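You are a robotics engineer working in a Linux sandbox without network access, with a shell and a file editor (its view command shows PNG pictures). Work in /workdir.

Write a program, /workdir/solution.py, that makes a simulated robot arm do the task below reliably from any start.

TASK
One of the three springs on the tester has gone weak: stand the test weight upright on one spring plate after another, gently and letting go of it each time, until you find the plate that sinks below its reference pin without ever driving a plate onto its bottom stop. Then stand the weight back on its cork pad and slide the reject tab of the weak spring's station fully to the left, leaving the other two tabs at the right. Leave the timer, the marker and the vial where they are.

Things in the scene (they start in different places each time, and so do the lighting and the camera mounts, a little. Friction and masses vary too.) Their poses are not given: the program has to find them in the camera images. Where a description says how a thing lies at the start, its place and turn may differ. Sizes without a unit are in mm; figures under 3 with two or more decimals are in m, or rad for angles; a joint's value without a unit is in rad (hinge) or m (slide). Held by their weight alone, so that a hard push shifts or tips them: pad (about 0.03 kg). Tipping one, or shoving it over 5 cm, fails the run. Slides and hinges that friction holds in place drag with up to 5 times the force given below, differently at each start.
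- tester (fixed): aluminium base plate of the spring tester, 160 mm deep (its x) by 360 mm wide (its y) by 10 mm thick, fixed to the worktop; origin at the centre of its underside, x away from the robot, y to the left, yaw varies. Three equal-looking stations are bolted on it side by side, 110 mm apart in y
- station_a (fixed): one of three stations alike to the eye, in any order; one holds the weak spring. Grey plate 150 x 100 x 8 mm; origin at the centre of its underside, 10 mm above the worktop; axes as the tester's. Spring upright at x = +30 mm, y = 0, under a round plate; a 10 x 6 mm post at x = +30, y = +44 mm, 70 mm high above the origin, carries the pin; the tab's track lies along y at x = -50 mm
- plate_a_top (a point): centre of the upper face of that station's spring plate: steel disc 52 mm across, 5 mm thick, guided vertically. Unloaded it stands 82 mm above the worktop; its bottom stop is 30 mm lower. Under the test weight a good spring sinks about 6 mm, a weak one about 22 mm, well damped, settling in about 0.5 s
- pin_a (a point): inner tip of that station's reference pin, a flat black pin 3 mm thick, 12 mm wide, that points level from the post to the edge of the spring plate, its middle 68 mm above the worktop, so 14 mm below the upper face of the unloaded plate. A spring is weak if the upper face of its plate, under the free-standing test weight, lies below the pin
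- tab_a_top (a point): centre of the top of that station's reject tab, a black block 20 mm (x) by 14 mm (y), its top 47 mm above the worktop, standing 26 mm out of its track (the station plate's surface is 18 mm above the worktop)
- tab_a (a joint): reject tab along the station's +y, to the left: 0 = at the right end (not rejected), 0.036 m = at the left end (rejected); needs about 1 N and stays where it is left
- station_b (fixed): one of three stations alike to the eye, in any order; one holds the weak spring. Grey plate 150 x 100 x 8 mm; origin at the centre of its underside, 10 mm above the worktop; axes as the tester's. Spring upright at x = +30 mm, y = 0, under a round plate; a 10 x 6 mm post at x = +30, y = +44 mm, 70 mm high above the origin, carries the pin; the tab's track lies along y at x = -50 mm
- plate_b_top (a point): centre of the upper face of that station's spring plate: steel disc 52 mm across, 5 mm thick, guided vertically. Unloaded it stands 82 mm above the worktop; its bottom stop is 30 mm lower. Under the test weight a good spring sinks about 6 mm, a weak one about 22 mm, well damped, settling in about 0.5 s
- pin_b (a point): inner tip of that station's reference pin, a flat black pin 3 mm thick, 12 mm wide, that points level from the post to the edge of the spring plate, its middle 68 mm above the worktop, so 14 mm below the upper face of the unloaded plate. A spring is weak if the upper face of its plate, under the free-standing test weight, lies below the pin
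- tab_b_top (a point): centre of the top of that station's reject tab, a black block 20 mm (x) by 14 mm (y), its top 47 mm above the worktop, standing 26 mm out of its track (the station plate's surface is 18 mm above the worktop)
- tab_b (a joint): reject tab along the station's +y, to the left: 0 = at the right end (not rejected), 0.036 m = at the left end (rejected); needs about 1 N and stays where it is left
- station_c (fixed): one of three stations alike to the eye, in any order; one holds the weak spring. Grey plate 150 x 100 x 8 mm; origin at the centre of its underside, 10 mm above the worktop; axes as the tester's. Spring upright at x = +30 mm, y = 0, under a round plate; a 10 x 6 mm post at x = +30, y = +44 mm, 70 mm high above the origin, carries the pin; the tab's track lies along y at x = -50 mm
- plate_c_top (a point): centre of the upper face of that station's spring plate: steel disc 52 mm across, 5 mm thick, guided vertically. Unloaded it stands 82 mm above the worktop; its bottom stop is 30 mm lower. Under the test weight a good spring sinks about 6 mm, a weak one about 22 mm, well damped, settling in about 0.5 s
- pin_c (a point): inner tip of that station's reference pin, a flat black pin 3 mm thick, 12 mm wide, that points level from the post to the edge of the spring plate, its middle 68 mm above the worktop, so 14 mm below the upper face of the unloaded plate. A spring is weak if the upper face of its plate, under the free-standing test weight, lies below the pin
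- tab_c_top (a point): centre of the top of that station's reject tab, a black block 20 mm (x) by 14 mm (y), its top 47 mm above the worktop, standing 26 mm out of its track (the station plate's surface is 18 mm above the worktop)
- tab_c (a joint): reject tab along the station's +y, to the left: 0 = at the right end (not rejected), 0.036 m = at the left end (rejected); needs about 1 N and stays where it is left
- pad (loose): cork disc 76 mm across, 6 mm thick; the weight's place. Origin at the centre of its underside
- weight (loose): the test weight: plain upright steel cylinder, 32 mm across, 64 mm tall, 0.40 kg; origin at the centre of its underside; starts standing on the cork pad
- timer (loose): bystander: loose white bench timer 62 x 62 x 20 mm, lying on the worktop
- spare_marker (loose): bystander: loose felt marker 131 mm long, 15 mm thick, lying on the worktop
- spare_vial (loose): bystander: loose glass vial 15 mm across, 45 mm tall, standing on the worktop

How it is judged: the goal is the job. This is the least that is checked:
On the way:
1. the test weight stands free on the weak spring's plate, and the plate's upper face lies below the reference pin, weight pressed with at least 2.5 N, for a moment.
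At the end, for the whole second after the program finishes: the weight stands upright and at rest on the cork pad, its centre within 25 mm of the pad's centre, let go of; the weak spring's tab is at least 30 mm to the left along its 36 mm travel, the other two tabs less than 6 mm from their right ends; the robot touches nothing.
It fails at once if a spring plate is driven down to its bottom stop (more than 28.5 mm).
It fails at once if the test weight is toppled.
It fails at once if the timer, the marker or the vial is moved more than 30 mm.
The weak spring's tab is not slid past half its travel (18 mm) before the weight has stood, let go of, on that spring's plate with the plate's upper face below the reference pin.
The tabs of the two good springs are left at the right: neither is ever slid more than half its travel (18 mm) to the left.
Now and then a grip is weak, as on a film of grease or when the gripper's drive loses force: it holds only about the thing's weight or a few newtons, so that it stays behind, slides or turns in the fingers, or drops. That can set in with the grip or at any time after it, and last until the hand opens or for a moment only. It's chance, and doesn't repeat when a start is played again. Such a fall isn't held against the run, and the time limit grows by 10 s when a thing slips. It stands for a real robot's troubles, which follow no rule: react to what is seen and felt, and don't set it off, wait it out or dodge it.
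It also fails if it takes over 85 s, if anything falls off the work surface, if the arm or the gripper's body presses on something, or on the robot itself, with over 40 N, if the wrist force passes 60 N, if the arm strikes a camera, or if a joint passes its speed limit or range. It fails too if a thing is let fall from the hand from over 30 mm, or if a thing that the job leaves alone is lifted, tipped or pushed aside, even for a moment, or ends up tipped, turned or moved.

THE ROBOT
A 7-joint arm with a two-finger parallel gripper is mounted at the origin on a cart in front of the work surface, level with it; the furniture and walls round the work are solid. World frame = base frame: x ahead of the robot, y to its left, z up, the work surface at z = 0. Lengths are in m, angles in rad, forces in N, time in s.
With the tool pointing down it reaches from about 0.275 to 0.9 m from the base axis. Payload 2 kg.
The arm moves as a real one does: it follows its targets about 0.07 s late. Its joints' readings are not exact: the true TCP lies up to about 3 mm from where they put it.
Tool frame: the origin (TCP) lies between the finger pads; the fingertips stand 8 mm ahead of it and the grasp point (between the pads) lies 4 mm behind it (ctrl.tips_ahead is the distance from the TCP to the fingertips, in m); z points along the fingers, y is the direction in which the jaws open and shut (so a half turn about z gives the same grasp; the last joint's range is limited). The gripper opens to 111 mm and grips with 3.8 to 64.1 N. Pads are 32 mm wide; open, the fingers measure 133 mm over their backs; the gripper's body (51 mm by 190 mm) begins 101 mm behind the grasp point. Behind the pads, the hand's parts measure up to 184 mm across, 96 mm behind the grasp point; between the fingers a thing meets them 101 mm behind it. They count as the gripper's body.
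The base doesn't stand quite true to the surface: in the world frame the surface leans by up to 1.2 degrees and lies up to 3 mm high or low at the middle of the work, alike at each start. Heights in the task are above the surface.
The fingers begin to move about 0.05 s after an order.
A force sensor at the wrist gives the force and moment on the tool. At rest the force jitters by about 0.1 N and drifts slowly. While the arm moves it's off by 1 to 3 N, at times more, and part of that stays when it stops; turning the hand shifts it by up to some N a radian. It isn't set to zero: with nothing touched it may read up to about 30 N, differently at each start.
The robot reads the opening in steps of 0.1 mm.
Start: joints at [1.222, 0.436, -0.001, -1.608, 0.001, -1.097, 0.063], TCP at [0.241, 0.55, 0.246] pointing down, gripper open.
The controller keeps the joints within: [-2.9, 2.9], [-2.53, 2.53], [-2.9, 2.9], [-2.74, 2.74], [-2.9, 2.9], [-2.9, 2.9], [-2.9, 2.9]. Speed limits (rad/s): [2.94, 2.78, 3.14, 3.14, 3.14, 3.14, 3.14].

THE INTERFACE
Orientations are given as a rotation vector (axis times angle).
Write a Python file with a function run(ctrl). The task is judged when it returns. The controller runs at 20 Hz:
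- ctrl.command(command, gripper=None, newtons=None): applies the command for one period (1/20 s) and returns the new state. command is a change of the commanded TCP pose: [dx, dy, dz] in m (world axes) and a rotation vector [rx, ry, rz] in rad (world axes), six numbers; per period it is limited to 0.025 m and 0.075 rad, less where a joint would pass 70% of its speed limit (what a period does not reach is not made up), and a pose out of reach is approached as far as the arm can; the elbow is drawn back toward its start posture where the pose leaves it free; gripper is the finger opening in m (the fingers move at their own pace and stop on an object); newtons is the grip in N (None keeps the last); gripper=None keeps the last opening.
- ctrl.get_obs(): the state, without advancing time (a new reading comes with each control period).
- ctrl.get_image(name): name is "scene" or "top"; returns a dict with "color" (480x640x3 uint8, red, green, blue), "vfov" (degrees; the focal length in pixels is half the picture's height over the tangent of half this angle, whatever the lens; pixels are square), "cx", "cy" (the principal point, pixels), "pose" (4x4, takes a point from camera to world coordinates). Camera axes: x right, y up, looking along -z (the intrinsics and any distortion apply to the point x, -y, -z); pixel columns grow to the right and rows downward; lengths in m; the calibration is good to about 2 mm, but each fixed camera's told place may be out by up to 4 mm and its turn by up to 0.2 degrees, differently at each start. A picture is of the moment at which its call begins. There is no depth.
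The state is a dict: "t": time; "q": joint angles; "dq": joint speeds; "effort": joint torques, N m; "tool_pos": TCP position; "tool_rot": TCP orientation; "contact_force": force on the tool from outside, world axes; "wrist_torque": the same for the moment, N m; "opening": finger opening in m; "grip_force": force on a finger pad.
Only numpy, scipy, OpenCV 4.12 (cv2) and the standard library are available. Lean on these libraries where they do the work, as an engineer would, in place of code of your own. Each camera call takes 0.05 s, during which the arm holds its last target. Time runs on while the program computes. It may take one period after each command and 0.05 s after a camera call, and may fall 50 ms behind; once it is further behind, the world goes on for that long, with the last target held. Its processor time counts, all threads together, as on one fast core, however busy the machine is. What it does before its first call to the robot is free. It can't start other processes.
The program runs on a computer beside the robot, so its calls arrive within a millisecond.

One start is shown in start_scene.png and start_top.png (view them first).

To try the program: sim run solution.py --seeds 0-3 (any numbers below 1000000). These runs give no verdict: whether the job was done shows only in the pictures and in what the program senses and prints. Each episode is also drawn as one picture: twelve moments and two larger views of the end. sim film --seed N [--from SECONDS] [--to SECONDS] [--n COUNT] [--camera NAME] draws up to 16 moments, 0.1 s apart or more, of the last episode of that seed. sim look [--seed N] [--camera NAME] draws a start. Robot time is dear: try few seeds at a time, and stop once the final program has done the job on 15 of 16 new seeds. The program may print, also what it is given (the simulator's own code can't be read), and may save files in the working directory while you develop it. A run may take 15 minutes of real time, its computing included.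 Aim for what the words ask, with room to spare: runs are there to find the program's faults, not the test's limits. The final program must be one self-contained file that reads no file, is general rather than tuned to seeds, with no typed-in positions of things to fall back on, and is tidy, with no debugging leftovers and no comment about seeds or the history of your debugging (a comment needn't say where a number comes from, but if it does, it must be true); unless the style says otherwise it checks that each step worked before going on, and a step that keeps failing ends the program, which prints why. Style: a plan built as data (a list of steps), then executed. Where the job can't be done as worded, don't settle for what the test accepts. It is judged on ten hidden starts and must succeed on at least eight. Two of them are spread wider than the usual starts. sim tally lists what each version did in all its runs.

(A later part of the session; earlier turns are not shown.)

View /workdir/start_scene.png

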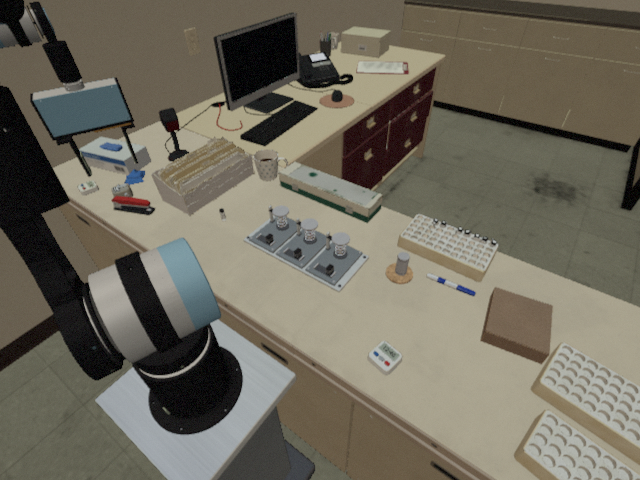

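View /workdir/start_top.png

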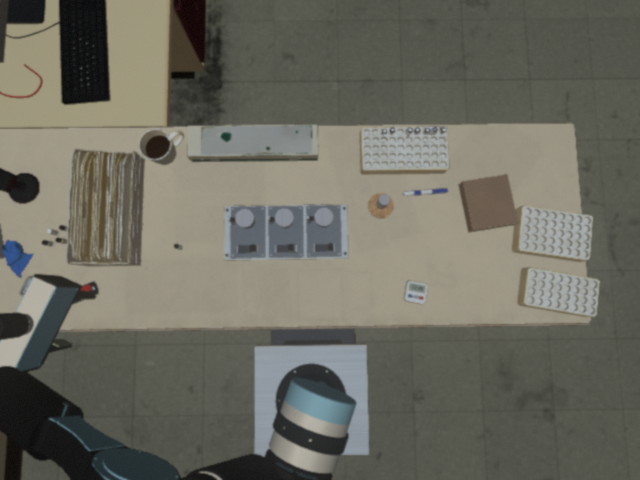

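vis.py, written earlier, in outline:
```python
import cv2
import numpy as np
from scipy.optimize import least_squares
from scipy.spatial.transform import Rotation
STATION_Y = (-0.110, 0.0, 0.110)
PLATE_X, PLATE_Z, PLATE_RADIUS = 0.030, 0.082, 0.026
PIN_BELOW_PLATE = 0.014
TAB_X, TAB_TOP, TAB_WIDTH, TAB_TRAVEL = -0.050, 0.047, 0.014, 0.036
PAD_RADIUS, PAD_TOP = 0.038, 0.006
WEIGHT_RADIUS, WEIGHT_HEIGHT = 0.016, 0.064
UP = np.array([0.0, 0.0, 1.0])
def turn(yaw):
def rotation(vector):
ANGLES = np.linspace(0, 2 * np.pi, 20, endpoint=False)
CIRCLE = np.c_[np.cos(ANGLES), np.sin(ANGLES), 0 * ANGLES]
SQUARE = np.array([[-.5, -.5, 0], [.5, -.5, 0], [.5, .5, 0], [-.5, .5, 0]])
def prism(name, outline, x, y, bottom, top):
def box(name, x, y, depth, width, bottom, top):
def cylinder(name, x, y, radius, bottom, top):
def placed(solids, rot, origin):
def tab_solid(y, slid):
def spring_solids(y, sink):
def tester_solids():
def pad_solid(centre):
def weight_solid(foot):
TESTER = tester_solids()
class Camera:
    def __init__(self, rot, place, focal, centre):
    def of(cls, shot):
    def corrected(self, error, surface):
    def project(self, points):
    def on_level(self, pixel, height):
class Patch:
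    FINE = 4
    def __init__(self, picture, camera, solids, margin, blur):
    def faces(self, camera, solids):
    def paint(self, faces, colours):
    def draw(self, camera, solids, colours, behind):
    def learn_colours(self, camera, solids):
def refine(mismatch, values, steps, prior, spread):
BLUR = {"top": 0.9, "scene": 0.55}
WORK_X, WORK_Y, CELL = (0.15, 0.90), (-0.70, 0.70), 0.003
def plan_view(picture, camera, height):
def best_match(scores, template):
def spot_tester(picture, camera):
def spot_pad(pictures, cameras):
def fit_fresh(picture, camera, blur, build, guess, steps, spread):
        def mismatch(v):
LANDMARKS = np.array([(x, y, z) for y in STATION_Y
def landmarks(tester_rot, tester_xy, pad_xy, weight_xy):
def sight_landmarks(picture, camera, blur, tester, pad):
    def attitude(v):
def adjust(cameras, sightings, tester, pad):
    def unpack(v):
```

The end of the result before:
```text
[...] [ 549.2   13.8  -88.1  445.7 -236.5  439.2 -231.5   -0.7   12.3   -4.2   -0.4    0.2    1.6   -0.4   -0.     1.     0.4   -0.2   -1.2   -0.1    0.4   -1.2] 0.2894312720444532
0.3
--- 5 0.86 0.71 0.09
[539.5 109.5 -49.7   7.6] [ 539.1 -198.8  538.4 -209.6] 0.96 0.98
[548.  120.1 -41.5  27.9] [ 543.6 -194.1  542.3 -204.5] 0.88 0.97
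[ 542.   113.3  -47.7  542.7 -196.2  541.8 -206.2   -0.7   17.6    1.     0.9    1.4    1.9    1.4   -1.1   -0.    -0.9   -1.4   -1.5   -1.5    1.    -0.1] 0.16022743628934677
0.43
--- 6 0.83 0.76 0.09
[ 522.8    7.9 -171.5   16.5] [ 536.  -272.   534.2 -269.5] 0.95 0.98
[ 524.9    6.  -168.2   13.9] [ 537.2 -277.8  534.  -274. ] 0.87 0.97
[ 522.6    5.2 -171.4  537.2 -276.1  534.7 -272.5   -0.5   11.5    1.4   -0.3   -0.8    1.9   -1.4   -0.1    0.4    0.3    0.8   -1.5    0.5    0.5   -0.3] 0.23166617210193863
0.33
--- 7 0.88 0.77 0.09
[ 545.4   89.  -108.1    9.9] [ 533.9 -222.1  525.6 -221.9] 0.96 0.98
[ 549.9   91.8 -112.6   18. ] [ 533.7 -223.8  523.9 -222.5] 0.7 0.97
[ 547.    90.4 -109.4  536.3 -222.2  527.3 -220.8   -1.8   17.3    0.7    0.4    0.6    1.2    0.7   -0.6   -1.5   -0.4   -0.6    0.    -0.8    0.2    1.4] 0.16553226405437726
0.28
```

```bash
cd /workdir; grep -v "^    print" vis.py > p2.py; cat >> p2.py <<'E'

import pickle,time
def run(ctrl):
    log=[];shots=[];tag=['']
    def snap(label,names=('scene',)):
        shots.append((label,ctrl.get_obs(),{n:ctrl.get_image(n) for n in names}))
    snap('start',('top','scene'))
    sh=shots[0][2]
    pics={n:sh[n]['color'].astype(np.float32) for n in sh}; cams={n:Camera.of(sh[n]) for n in sh}
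    s,*tester=spot_tester(pics['top'],cams['top']); ps,*pad=spot_pad(pics,cams)
    S={n:sight_landmarks(pics[n],cams[n],BLUR[n],tester,pad)[0] for n in pics}
    T,P,W,surf,eyes=adjust(cams,S,tester,pad)
    world=lambda p: surf[0]@np.array(p)+surf[1]
    o=ctrl.get_obs(); st={'p':o['tool_pos'].copy(),'R':Rotation.from_rotvec(o['tool_rot'])}
    def step(p,R=None,g=None,N=None):
        R=R or st['R']
        o=ctrl.command(np.r_[p-st['p'],(R*st['R'].inv()).as_rotvec()],g,N); st['p']=p.copy(); st['R']=R
        log.append((tag[0],p.copy(),o)); return o
    def move(p,R=None,v=0.25,g=None,label=''):
        tag[0]=label
        p0,R0=st['p'],st['R']; R=R or R0; rv=(R*R0.inv()).as_rotvec(); d=np.linalg.norm(p-p0)
        n=int(np.ceil(20*max(1.57*d/v,1.57*np.linalg.norm(rv)/0.9,np.sqrt(4.93*d/0.8),0.1)))
        for i in range(1,n+1):
            s=.5-.5*np.cos(np.pi*i/n); step(p0+s*(p-p0),Rotation.from_rotvec(s*rv)*R0,g)
    def wait(n,g=None,N=None,label=''):
        tag[0]=label
        for _ in range(n): o=step(st['p'],None,g,N)
        return o
    def down(jaw):
        y=np.array([np.cos(jaw),np.sin(jaw),0]); z=-UP
        return Rotation.from_matrix(surf[0]@np.c_[np.cross(y,z),y,z])
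    mid=(np.r_[W]+T[:2])/2-eyes['scene'].place[:2]
    R=down(np.arctan2(mid[1],mid[0])-np.pi/2)
    H=0.036
    move(world((*W,0.2)),R,0.35,0.07,'travel'); wait(6,label='w'); snap('high',('top','scene'))
    move(world((*W,0.095)),label='dn'); wait(6,label='w'); snap('above',('top','scene'))
    move(world((*W,PAD_TOP+H)),label='dn'); wait(8,label='w'); snap('around')
    wait(20,0.0,25,'close'); snap('gripped')
    move(world((*W,PAD_TOP+H+.012)),label='lift');wait(8,label='w'); snap('lifted')
    move(world((*W,PLATE_Z+H+.02)),label='lift');wait(8,label='w'); snap('up')
    for y in STATION_Y:
        c=turn(T[2])@(PLATE_X,y,0)+(T[0],T[1],0)
        move(world(c+UP*(PLATE_Z+H+.02)),label='carry'); wait(6,label='w'); snap('over',('top','scene'))
        move(world(c+UP*(PLATE_Z+H+.012)),label='dn'); f0=wait(6,label='w')['contact_force'][2]
        tag[0]='lower'; z=.012
        while z>-0.021:
            z-=0.0005; o=step(world(c+UP*(PLATE_Z+H+z)))
            if o['contact_force'][2]-f0>3.8: break
        wait(8,label='w'); snap('set'); wait(14,0.06,label='open'); snap('free')
        wait(16,0.0,25,'close'); move(world(c+UP*(PLATE_Z+H+.02)),v=0.08,label='lift'); wait(6,label='w')
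    move(world((*P,PLATE_Z+H+.02)),label='carry'); move(world((*P,PAD_TOP+H+.012)),label='dn'); f0=wait(6,label='w')['contact_force'][2]
    tag[0]='lower'; z=.012
    while z>-0.01:
        z-=0.0005; o=step(world((*P,PAD_TOP+H+z)))
        if o['contact_force'][2]-f0>3.5: break
    wait(6,label='w'); wait(12,0.07,label='open'); snap('back'); move(world((*P,0.13)),label='up')
    c=turn(T[2])@(TAB_X,-0.047,0)+(T[0],T[1],0); e=turn(T[2])[:,1]
    move(world(c+UP*.13),down(T[2]-np.pi/2),g=0.0,label='travel'); move(world(c+UP*.040),label='dn'); f0=wait(6,label='w')['contact_force']; snap('tab0',('top','scene'))
    tag[0]='push'
    for i in range(1,60):
        o=step(world(c+UP*.040+e*i*0.001))
        if (f0-o['contact_force'])@e>9: break
    wait(4,label='w'); snap('tab1'); move(world(c+UP*.04+e*(i*.001-.008)),label='back');move(world(c+UP*.15+e*(i*.001-.008)),label='up'); wait(4); snap('end',('top','scene'))
    pickle.dump((log,shots,T,P,W,surf),open('d/m_%d.pkl'%time.time_ns(),'wb'))
E
sim run p2.py --seeds 0-1; ls pics d
```

```text
seed 0: ran (46.73 s, 0.17 s of it while the program computed)
  peaks (forces smoothed over 0.04 s; joint_speed as a share of its limit): {'wrist_N': 18.45, 'joint_speed': 0.34}
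seed 1: ran (48.08 s, 0.28 s of it while the program computed)
  peaks (forces smoothed over 0.04 s; joint_speed as a share of its limit): {'wrist_N': 20.53, 'joint_speed': 0.28}
seed 0 drawn, picture: /workdir/pics/film_10_0.png
seed 1 drawn, picture: /workdir/pics/film_10_1.png
2 run
d:
m_1799213591759173085.pkl
m_1799213592886323068.pkl
p_1799213265861302440.pkl
p_1799213266122526914.pkl
p_1799213266219422788.pkl
p_1799213266564574468.pkl
p_1799213275045411002.pkl
p_1799213275368538513.pkl
p_1799213275605959309.pkl
p_1799213276060237622.pkl

pics:
all_scene.png
all_top.png
film_10_0.png
film_10_1.png
fit.png
z_scene.png
z_top.png
```

```bash
cd /workdir; python3 -c "import matplotlib" ; cat > v2.py <<'E'
import pickle,glob,sys
from vis import *
np.set_printoptions(precision=2,suppress=True,linewidth=200)
for k,f in enumerate(sorted(glob.glob('d/m_*'))):
    log,shots,T,P,W,surf=pickle.load(open(f,'rb'))
    tiles=[]
    for lab,o,sh in shots[1:]:
        c=Camera.of(sh['scene']); u,v=c.project(o['tool_pos']).astype(int)
        im=cv2.resize(sh['scene']['color'][v-40:v+40,u-35:u+35,::-1],None,fx=4,fy=4,interpolation=cv2.INTER_CUBIC)
        cv2.putText(im,lab,(3,15),0,.5,(0,0,255)); tiles.append(im)
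    while len(tiles)%7: tiles.append(im*0)
    cv2.imwrite(f'pics/m{k}.png',np.vstack([np.hstack(tiles[i:i+7]) for i in range(0,len(tiles),7)]))
    img=np.full((900,1900,3),255,np.uint8)
    t=np.array([o['t'] for _,_,o in log]); X=t*38
    F=np.array([o['contact_force'] for _,_,o in log]); F-=F[0]
    for y in range(-10,11): cv2.line(img,(0,300-y*25),(1900,300-y*25),(220,220,220) if y else (0,0,0))
    def pl(y,c): cv2.polylines(img,[np.c_[X,y].astype(np.int32)],False,c)
    for i,c in enumerate([(0,0,255),(0,160,0),(255,0,0)]): pl(300-F[:,i]*25,c)
    pl(880-np.array([o['tool_pos'][2] for _,_,o in log])*1500,(0,0,0)); pl(880-np.array([o['opening'] for _,_,o in log])*1500,(255,0,255)); pl(880-np.array([o['grip_force'] for _,_,o in log])*3,(0,160,160))
    cv2.imwrite(f'pics/f{k}.png',img)
    if k==0:
      for i,(g,p,o) in enumerate(log):
        if i+1<len(log) and log[i+1][0]!=g or g in('close','push') and (i<200 or g=='push'): print(g,round(o['t'],2),p*1e3,(o['tool_pos']-p)*1e3,o['contact_force']-log[0][2]['contact_force'],round(o['opening']*1e3,1),round(o['grip_force'],1))
E
python3 v2.py
```

View /workdir/pics/film_10_0.png

View /workdir/pics/m0.png

View /workdir/pics/f0.png

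View /workdir/pics/f1.png

```text
travel 4.28 [ 473.05 -284.27  194.9 ] [-0.19  0.89  0.71] [-1.33 -0.88  0.06] 70.0 0.0
w 4.58 [ 473.05 -284.27  194.9 ] [0.47 1.19 0.71] [-1.45 -0.66  0.15] 70.0 0.0
dn 5.53 [ 472.83 -282.61   89.91] [-0.97  0.8   0.5 ] [-1.32 -0.87 -0.4 ] 70.0 0.0
w 5.83 [ 472.83 -282.61   89.91] [0.7  0.35 1.3 ] [-1.7  -0.91  0.29] 70.0 0.0
dn 6.53 [ 472.73 -281.78   36.92] [-1.39  0.97 -0.41] [-1.45 -1.07 -0.87] 70.0 0.0
w 6.92 [ 472.73 -281.78   36.92] [0.61 0.42 1.22] [-1.84 -0.52  0.1 ] 70.0 0.0
close 7.03 [ 472.73 -281.78   36.92] [0.39 0.47 0.95] [-1.77 -0.59  0.18] 70.0 0.0
close 7.08 [ 472.73 -281.78   36.92] [0.3  0.39 0.87] [-1.62 -0.64  0.46] 63.7 0.0
close 7.12 [ 472.73 -281.78   36.92] [0.22 0.37 0.74] [-1.69 -0.52  0.34] 52.1 0.0
close 7.17 [ 472.73 -281.78   36.92] [0.2  0.43 0.65] [-1.68 -0.59 -0.01] 38.6 0.0
close 7.22 [ 472.73 -281.78   36.92] [0.51 0.18 0.71] [-1.99  0.11  2.8 ] 31.4 25.0
close 7.28 [ 472.73 -281.78   36.92] [0.5  0.24 0.75] [-1.55 -1.44 -0.09] 31.4 25.0
close 7.33 [ 472.73 -281.78   36.92] [0.46 0.23 0.77] [-1.05 -1.62 -0.77] 31.4 25.0
close 7.38 [ 472.73 -281.78   36.92] [0.46 0.23 0.76] [-1.19 -1.43 -0.54] 31.4 25.0
close 7.42 [ 472.73 -281.78   36.92] [0.45 0.22 0.75] [-1.19 -1.62 -0.17] 31.4 25.0
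close 7.47 [ 472.73 -281.78   36.92] [0.45 0.22 0.75] [-0.99 -1.54  0.02] 31.4 25.0
close 7.53 [ 472.73 -281.78   36.92] [0.45 0.22 0.76] [-1.02 -1.57 -0.36] 31.4 25.0
close 7.58 [ 472.73 -281.78   36.92] [0.45 0.23 0.76] [-0.85 -1.78 -0.27] 31.4 25.0
close 7.62 [ 472.73 -281.78   36.92] [0.44 0.23 0.76] [-0.75 -1.63 -0.39] 31.4 25.0
close 7.67 [ 472.73 -281.78   36.92] [0.44 0.23 0.76] [-0.8  -1.86 -0.38] 31.4 25.0
close 7.72 [ 472.73 -281.78   36.92] [0.39 0.27 0.76] [-0.72 -1.82 -0.19] 31.4 25.0
close 7.78 [ 472.73 -281.78   36.92] [0.35 0.31 0.76] [-0.76 -1.77 -0.08] 31.4 25.0
close 7.83 [ 472.73 -281.78   36.92] [0.33 0.34 0.76] [-0.77 -1.58  0.1 ] 31.4 25.0
close 7.88 [ 472.73 -281.78   36.92] [0.33 0.34 0.76] [-0.74 -1.77 -0.04] 31.4 25.0
close 7.92 [ 472.73 -281.78   36.92] [0.33 0.34 0.76] [-0.85 -1.8  -0.02] 31.4 25.0
close 7.97 [ 472.73 -281.78   36.92] [0.32 0.34 0.76] [-0.68 -1.83 -0.04] 31.4 25.0
lift 8.32 [ 472.75 -281.97   48.92] [-1.27  1.37 -1.37] [-2.56 -0.17 -3.44] 31.4 25.0
w 8.72 [ 472.75 -281.97   48.92] [0.71 0.18 1.21] [-1.6  -0.63 -3.95] 31.4 25.0
lift 9.53 [ 472.92 -283.29  132.91] [ 1.15 -0.05  1.29] [-1.99 -0.71 -2.76] 31.4 25.0
w 9.93 [ 472.92 -283.29  132.91] [0.23 0.58 0.27] [-1.79 -0.6  -3.79] 31.4 25.0
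carry 12.18 [505.9   64.18 138.31] [-0.    0.11  0.64] [-1.87 -0.08 -3.77] 31.4 25.0
w 12.47 [505.9   64.18 138.31] [0.33 0.08 0.81] [-1.86 -0.75 -3.66] 31.4 25.0
dn 12.82 [505.88  64.31 130.31] [1.27 0.43 2.83] [-1.42 -0.55 -3.75] 31.4 25.0
w 13.12 [505.88  64.31 130.31] [-0.37  0.26 -0.3 ] [-1.5  -0.41 -3.59] 31.4 25.0
lower 16.38 [505.81  64.82  97.82] [0.4  0.38 1.39] [-0.97 -1.12  0.32] 31.4 25.0
w 16.77 [505.81  64.82  97.82] [0.19 0.42 0.56] [-0.88 -1.03 -0.09] 31.4 25.0
open 17.52 [505.81  64.82  97.82] [-0.03  0.36  0.61] [-1.57 -0.81  0.27] 60.0 0.0
close 18.38 [505.81  64.82  97.82] [0.04 0.38 0.82] [-2.36 -1.04  0.31] 31.4 25.0
lift 19.18 [505.9   64.18 138.31] [0.54 0.58 0.76] [-2.07 -1.02 -3.35] 31.4 25.0
w 19.48 [505.9   64.18 138.31] [0.4  0.52 1.15] [-1.48 -0.58 -3.93] 31.4 25.0
carry 20.32 [486.28 172.4  140.06] [-0.4   0.96  0.8 ] [-1.68  0.53 -3.81] 31.4 25.0
w 20.62 [486.28 172.4  140.06] [0.17 0.12 0.58] [-1.71 -1.03 -4.03] 31.4 25.0
dn 20.98 [486.27 172.53 132.06] [ 1.49 -0.03  2.88] [-1.39 -0.61 -4.01] 31.4 25.0
w 21.27 [486.27 172.53 132.06] [-0.21  0.03 -0.28] [-1.56 -0.6  -3.87] 31.4 25.0
lower 22.88 [486.23 172.78 116.06] [0.33 0.41 1.45] [-1.9  -0.62 -0.02] 31.4 25.0
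w 23.27 [486.23 172.78 116.06] [0.3  0.41 0.65] [-1.45 -0.51  0.2 ] 31.4 25.0
open 24.02 [486.23 172.78 116.06] [0.17 0.38 0.7 ] [-1.52 -0.52  0.29] 60.0 0.0
close 24.88 [486.23 172.78 116.06] [0.17 0.36 0.66] [-1.68 -0.81  0.23] 31.4 25.0
lift 25.38 [486.28 172.4  140.06] [0.7  0.87 0.98] [-1.82 -0.26 -3.06] 31.4 25.0
w 25.68 [486.28 172.4  140.06] [0.48 0.63 1.11] [-1.46 -0.83 -4.06] 31.4 25.0
carry 26.52 [466.67 280.63 141.8 ] [-0.52  0.9   0.35] [-2.14  0.22 -3.98] 31.4 25.0
w 26.82 [466.67 280.63 141.8 ] [0.33 0.14 0.36] [-1.75 -0.91 -3.72] 31.4 25.0
dn 27.18 [466.65 280.75 133.8 ] [1.38 0.18 3.54] [-1.33 -0.39 -3.97] 31.4 25.0
w 27.48 [466.65 280.75 133.8 ] [-0.08 -0.16 -0.12] [-1.62 -0.45 -3.69] 31.4 25.0
lower 28.93 [466.62 280.98 119.3 ] [0.34 0.44 1.46] [-2.21 -0.79  0.14] 31.4 25.0
w 29.32 [466.62 280.98 119.3 ] [0.32 0.45 0.65] [-1.49 -0.6  -0.01] 31.4 25.0
open 30.07 [466.62 280.98 119.3 ] [0.25 0.42 0.68] [-1.42 -0.67  0.39] 60.0 0.0
close 30.93 [466.62 280.98 119.3 ] [0.22 0.4  0.71] [-1.13 -0.46  0.19] 31.4 25.0
lift 31.38 [466.67 280.63 141.8 ] [0.37 0.84 0.63] [-1.62 -0.57 -1.8 ] 31.4 25.0
w 31.68 [466.67 280.63 141.8 ] [0.43 0.65 1.2 ] [-1.65 -0.71 -4.04] 31.4 25.0
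carry 35.27 [ 463.9  -285.41  132.89] [0.18 0.85 0.69] [-1.81 -0.94 -3.66] 31.4 25.0
dn 36.02 [ 463.73 -284.08   48.9 ] [-1.    1.17 -0.  ] [-2.12 -0.9  -5.58] 31.4 25.0
w 36.33 [ 463.73 -284.08   48.9 ] [0.76 0.42 1.33] [-1.59 -0.9  -3.54] 31.4 25.0
lower 37.27 [ 463.71 -283.94   39.41] [0.23 0.39 1.35] [-2.32 -0.45  1.7 ] 31.4 25.0
w 37.58 [ 463.71 -283.94   39.41] [0.2  0.27 1.19] [-3.54  2.45 20.1 ] 31.4 25.0
open 38.17 [ 463.71 -283.94   39.41] [0.13 0.43 0.45] [-1.84 -0.76  0.57] 70.0 0.0
up 38.98 [ 463.89 -285.28  124.89] [ 1.29 -0.17  1.55] [-2.36 -0.58  1.35] 70.0 0.0
travel 41.52 [415.93 112.02 131.25] [-0.08  0.13  1.09] [-3.08 -0.59  0.73] 0.5 0.0
dn 42.27 [415.75 113.44  41.26] [-1.12 -0.72  0.16] [-2.22 -0.67  0.11] 0.5 0.0
w 42.58 [415.75 113.44  41.26] [0.63 0.52 1.46] [-2.97 -0.5   0.58] 0.5 0.0
push 42.73 [415.57 114.42  41.27] [ 0.74 -0.06  1.51] [-2.99 -0.71  0.65] 0.5 0.0
push 42.77 [415.39 115.41  41.29] [ 0.77 -0.63  1.51] [-2.97 -0.89  0.12] 0.5 0.0
push 42.83 [415.21 116.39  41.3 ] [ 0.69 -0.83  1.51] [-2.91 -0.92  0.23] 0.5 0.0
push 42.88 [415.03 117.38  41.32] [ 0.56 -0.79  1.44] [-3.01 -0.84  0.24] 0.5 0.0
push 42.92 [414.86 118.36  41.34] [ 0.52 -0.64  1.32] [-3.24 -1.03  0.08] 0.5 0.0
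push 42.98 [414.68 119.34  41.35] [ 0.55 -0.48  1.18] [-2.93 -0.92  0.53] 0.5 0.0
push 43.02 [414.5  120.33  41.37] [ 0.6  -0.39  1.03] [-3.19 -1.08  0.4 ] 0.5 0.0
push 43.08 [414.32 121.31  41.38] [ 0.65 -0.38  0.91] [-3.09 -1.29  0.33] 0.5 0.0
push 43.12 [414.14 122.29  41.4 ] [ 0.67 -0.42  0.82] [-3.78 -0.54  0.3 ] 0.5 0.0
push 43.17 [413.96 123.28  41.42] [ 0.6  -0.5   0.76] [-3.19 -0.25  0.51] 0.5 0.0
push 43.23 [413.79 124.26  41.43] [ 0.54 -0.58  0.73] [-3.7  -0.48  0.19] 0.5 0.0
push 43.27 [413.61 125.25  41.45] [ 0.52 -0.64  0.72] [-3.01 -0.99  0.29] 0.5 0.0
push 43.33 [413.43 126.23  41.46] [ 0.51 -0.68  0.72] [-3.26 -0.79  0.09] 0.5 0.0
push 43.38 [413.25 127.21  41.48] [ 0.52 -0.77  0.73] [-2.26 -4.7   1.04] 0.5 2.0
push 43.42 [413.07 128.2   41.5 ] [ 0.56 -1.14  0.74] [-1.98 -4.84 -0.25] 0.5 1.9
push 43.48 [412.89 129.18  41.51] [ 0.61 -1.47  0.74] [-1.87 -4.4  -0.34] 0.5 1.9
push 43.52 [412.72 130.17  41.53] [ 0.62 -1.57  0.73] [-2.24 -4.24 -0.22] 0.5 2.0
push 43.58 [412.54 131.15  41.54] [ 0.61 -1.51  0.72] [-2.05 -4.55  0.01] 0.5 2.0
push 43.62 [412.36 132.13  41.56] [ 0.58 -1.37  0.72] [-1.61 -4.53  0.3 ] 0.5 2.0
push 43.67 [412.18 133.12  41.57] [ 0.55 -1.18  0.72] [-2.06 -4.83  0.48] 0.5 2.0
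push 43.73 [412.   134.1   41.59] [ 0.51 -1.02  0.71] [-2.   -4.71  0.29] 0.5 2.0
push 43.77 [411.82 135.08  41.61] [ 0.49 -0.93  0.72] [-1.97 -4.56  0.39] 0.5 2.0
push 43.83 [411.65 136.07  41.62] [ 0.48 -0.91  0.72] [-1.5  -4.42 -0.08] 0.5 2.0
push 43.88 [411.47 137.05  41.64] [ 0.48 -0.9   0.72] [-1.87 -4.82  0.28] 0.5 2.0
push 43.92 [411.29 138.04  41.65] [ 0.46 -0.88  0.71] [-2.01 -4.78  0.59] 0.5 2.0
push 43.98 [411.11 139.02  41.67] [ 0.45 -0.85  0.71] [-1.72 -4.58  0.27] 0.5 2.0
push 44.02 [410.93 140.    41.69] [ 0.45 -0.83  0.71] [-1.73 -4.31  0.56] 0.5 2.0
push 44.08 [410.75 140.99  41.7 ] [ 0.43 -0.81  0.71] [-2.1  -5.02  0.57] 0.5 2.0
push 44.12 [410.58 141.97  41.72] [ 0.43 -0.81  0.71] [-1.76 -4.55  0.22] 0.5 2.0
push 44.17 [410.4  142.96  41.73] [ 0.42 -0.8   0.7 ] [-2.01 -4.63  0.59] 0.5 2.0
push 44.23 [410.22 143.94  41.75] [ 0.42 -0.8   0.7 ] [-2.28 -4.75  0.38] 0.5 2.0
push 44.27 [410.04 144.92  41.76] [ 0.41 -0.79  0.7 ] [-2.58 -4.42  0.29] 0.5 2.0
push 44.33 [409.86 145.91  41.78] [ 0.4  -0.79  0.7 ] [-2.04 -4.44  0.23] 0.5 2.0
push 44.38 [409.68 146.89  41.8 ] [ 0.39 -0.79  0.7 ] [-2.2  -4.21  0.37] 0.5 2.0
push 44.42 [409.51 147.87  41.81] [ 0.39 -0.79  0.7 ] [-2.18 -4.59  0.41] 0.5 2.0
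push 44.48 [409.33 148.86  41.83] [ 0.39 -0.78  0.7 ] [-2.02 -4.41  0.35] 0.5 2.0
push 44.52 [409.15 149.84  41.84] [ 0.39 -0.79  0.69] [-2.03 -4.41  0.5 ] 0.5 2.0
push 44.58 [408.97 150.83  41.86] [ 0.38 -0.79  0.69] [-1.76 -4.85  0.29] 0.5 2.0
push 44.62 [408.79 151.81  41.88] [ 0.37 -0.79  0.69] [-1.66 -4.56  0.61] 0.5 2.0
push 44.67 [408.61 152.79  41.89] [ 0.37 -0.79  0.69] [-2.2  -4.63 -0.24] 0.5 2.0
push 44.73 [408.44 153.78  41.91] [ 0.37 -0.79  0.69] [-2.14 -4.54  0.02] 0.5 2.0
push 44.77 [408.26 154.76  41.92] [ 0.36 -0.79  0.69] [-1.94 -4.58 -0.1 ] 0.5 2.0
push 44.83 [408.08 155.75  41.94] [ 0.36 -0.79  0.69] [-1.85 -4.75  0.17] 0.5 2.0
push 44.88 [407.9  156.73  41.95] [ 0.36 -0.8   0.69] [-1.93 -4.96  0.25] 0.5 2.0
push 44.92 [407.72 157.71  41.97] [ 0.35 -0.8   0.69] [-2.22 -4.75 -0.01] 0.5 2.0
push 44.98 [407.54 158.7   41.99] [ 0.34 -0.79  0.68] [-2.17 -5.   -0.15] 0.5 2.0
push 45.02 [407.37 159.68  42.  ] [ 0.34 -0.8   0.68] [-1.89 -4.57  0.04] 0.5 2.0
push 45.08 [407.19 160.66  42.02] [ 0.34 -0.8   0.68] [-2.55 -4.63  0.41] 0.5 2.0
push 45.12 [407.01 161.65  42.03] [ 0.38 -1.31  0.7 ] [  1.1  -14.29   0.66] 0.5 7.3
w 45.33 [407.01 161.65  42.03] [ 0.36 -1.36  0.72] [  1.02 -13.16  -0.62] 0.5 6.4
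back 45.62 [408.44 153.78  41.91] [-0.08  3.27  0.37] [-3.   -1.32  0.62] 0.5 0.0
up 46.48 [408.66 152.05 151.89] [0.96 1.42 1.33] [-3.24 -0.15  2.13] 0.5 0.0
Traceback (most recent call last):
  File "<string>", line 1, in <module>
    import matplotlib
ModuleNotFoundError: No module named 'matplotlib'
```

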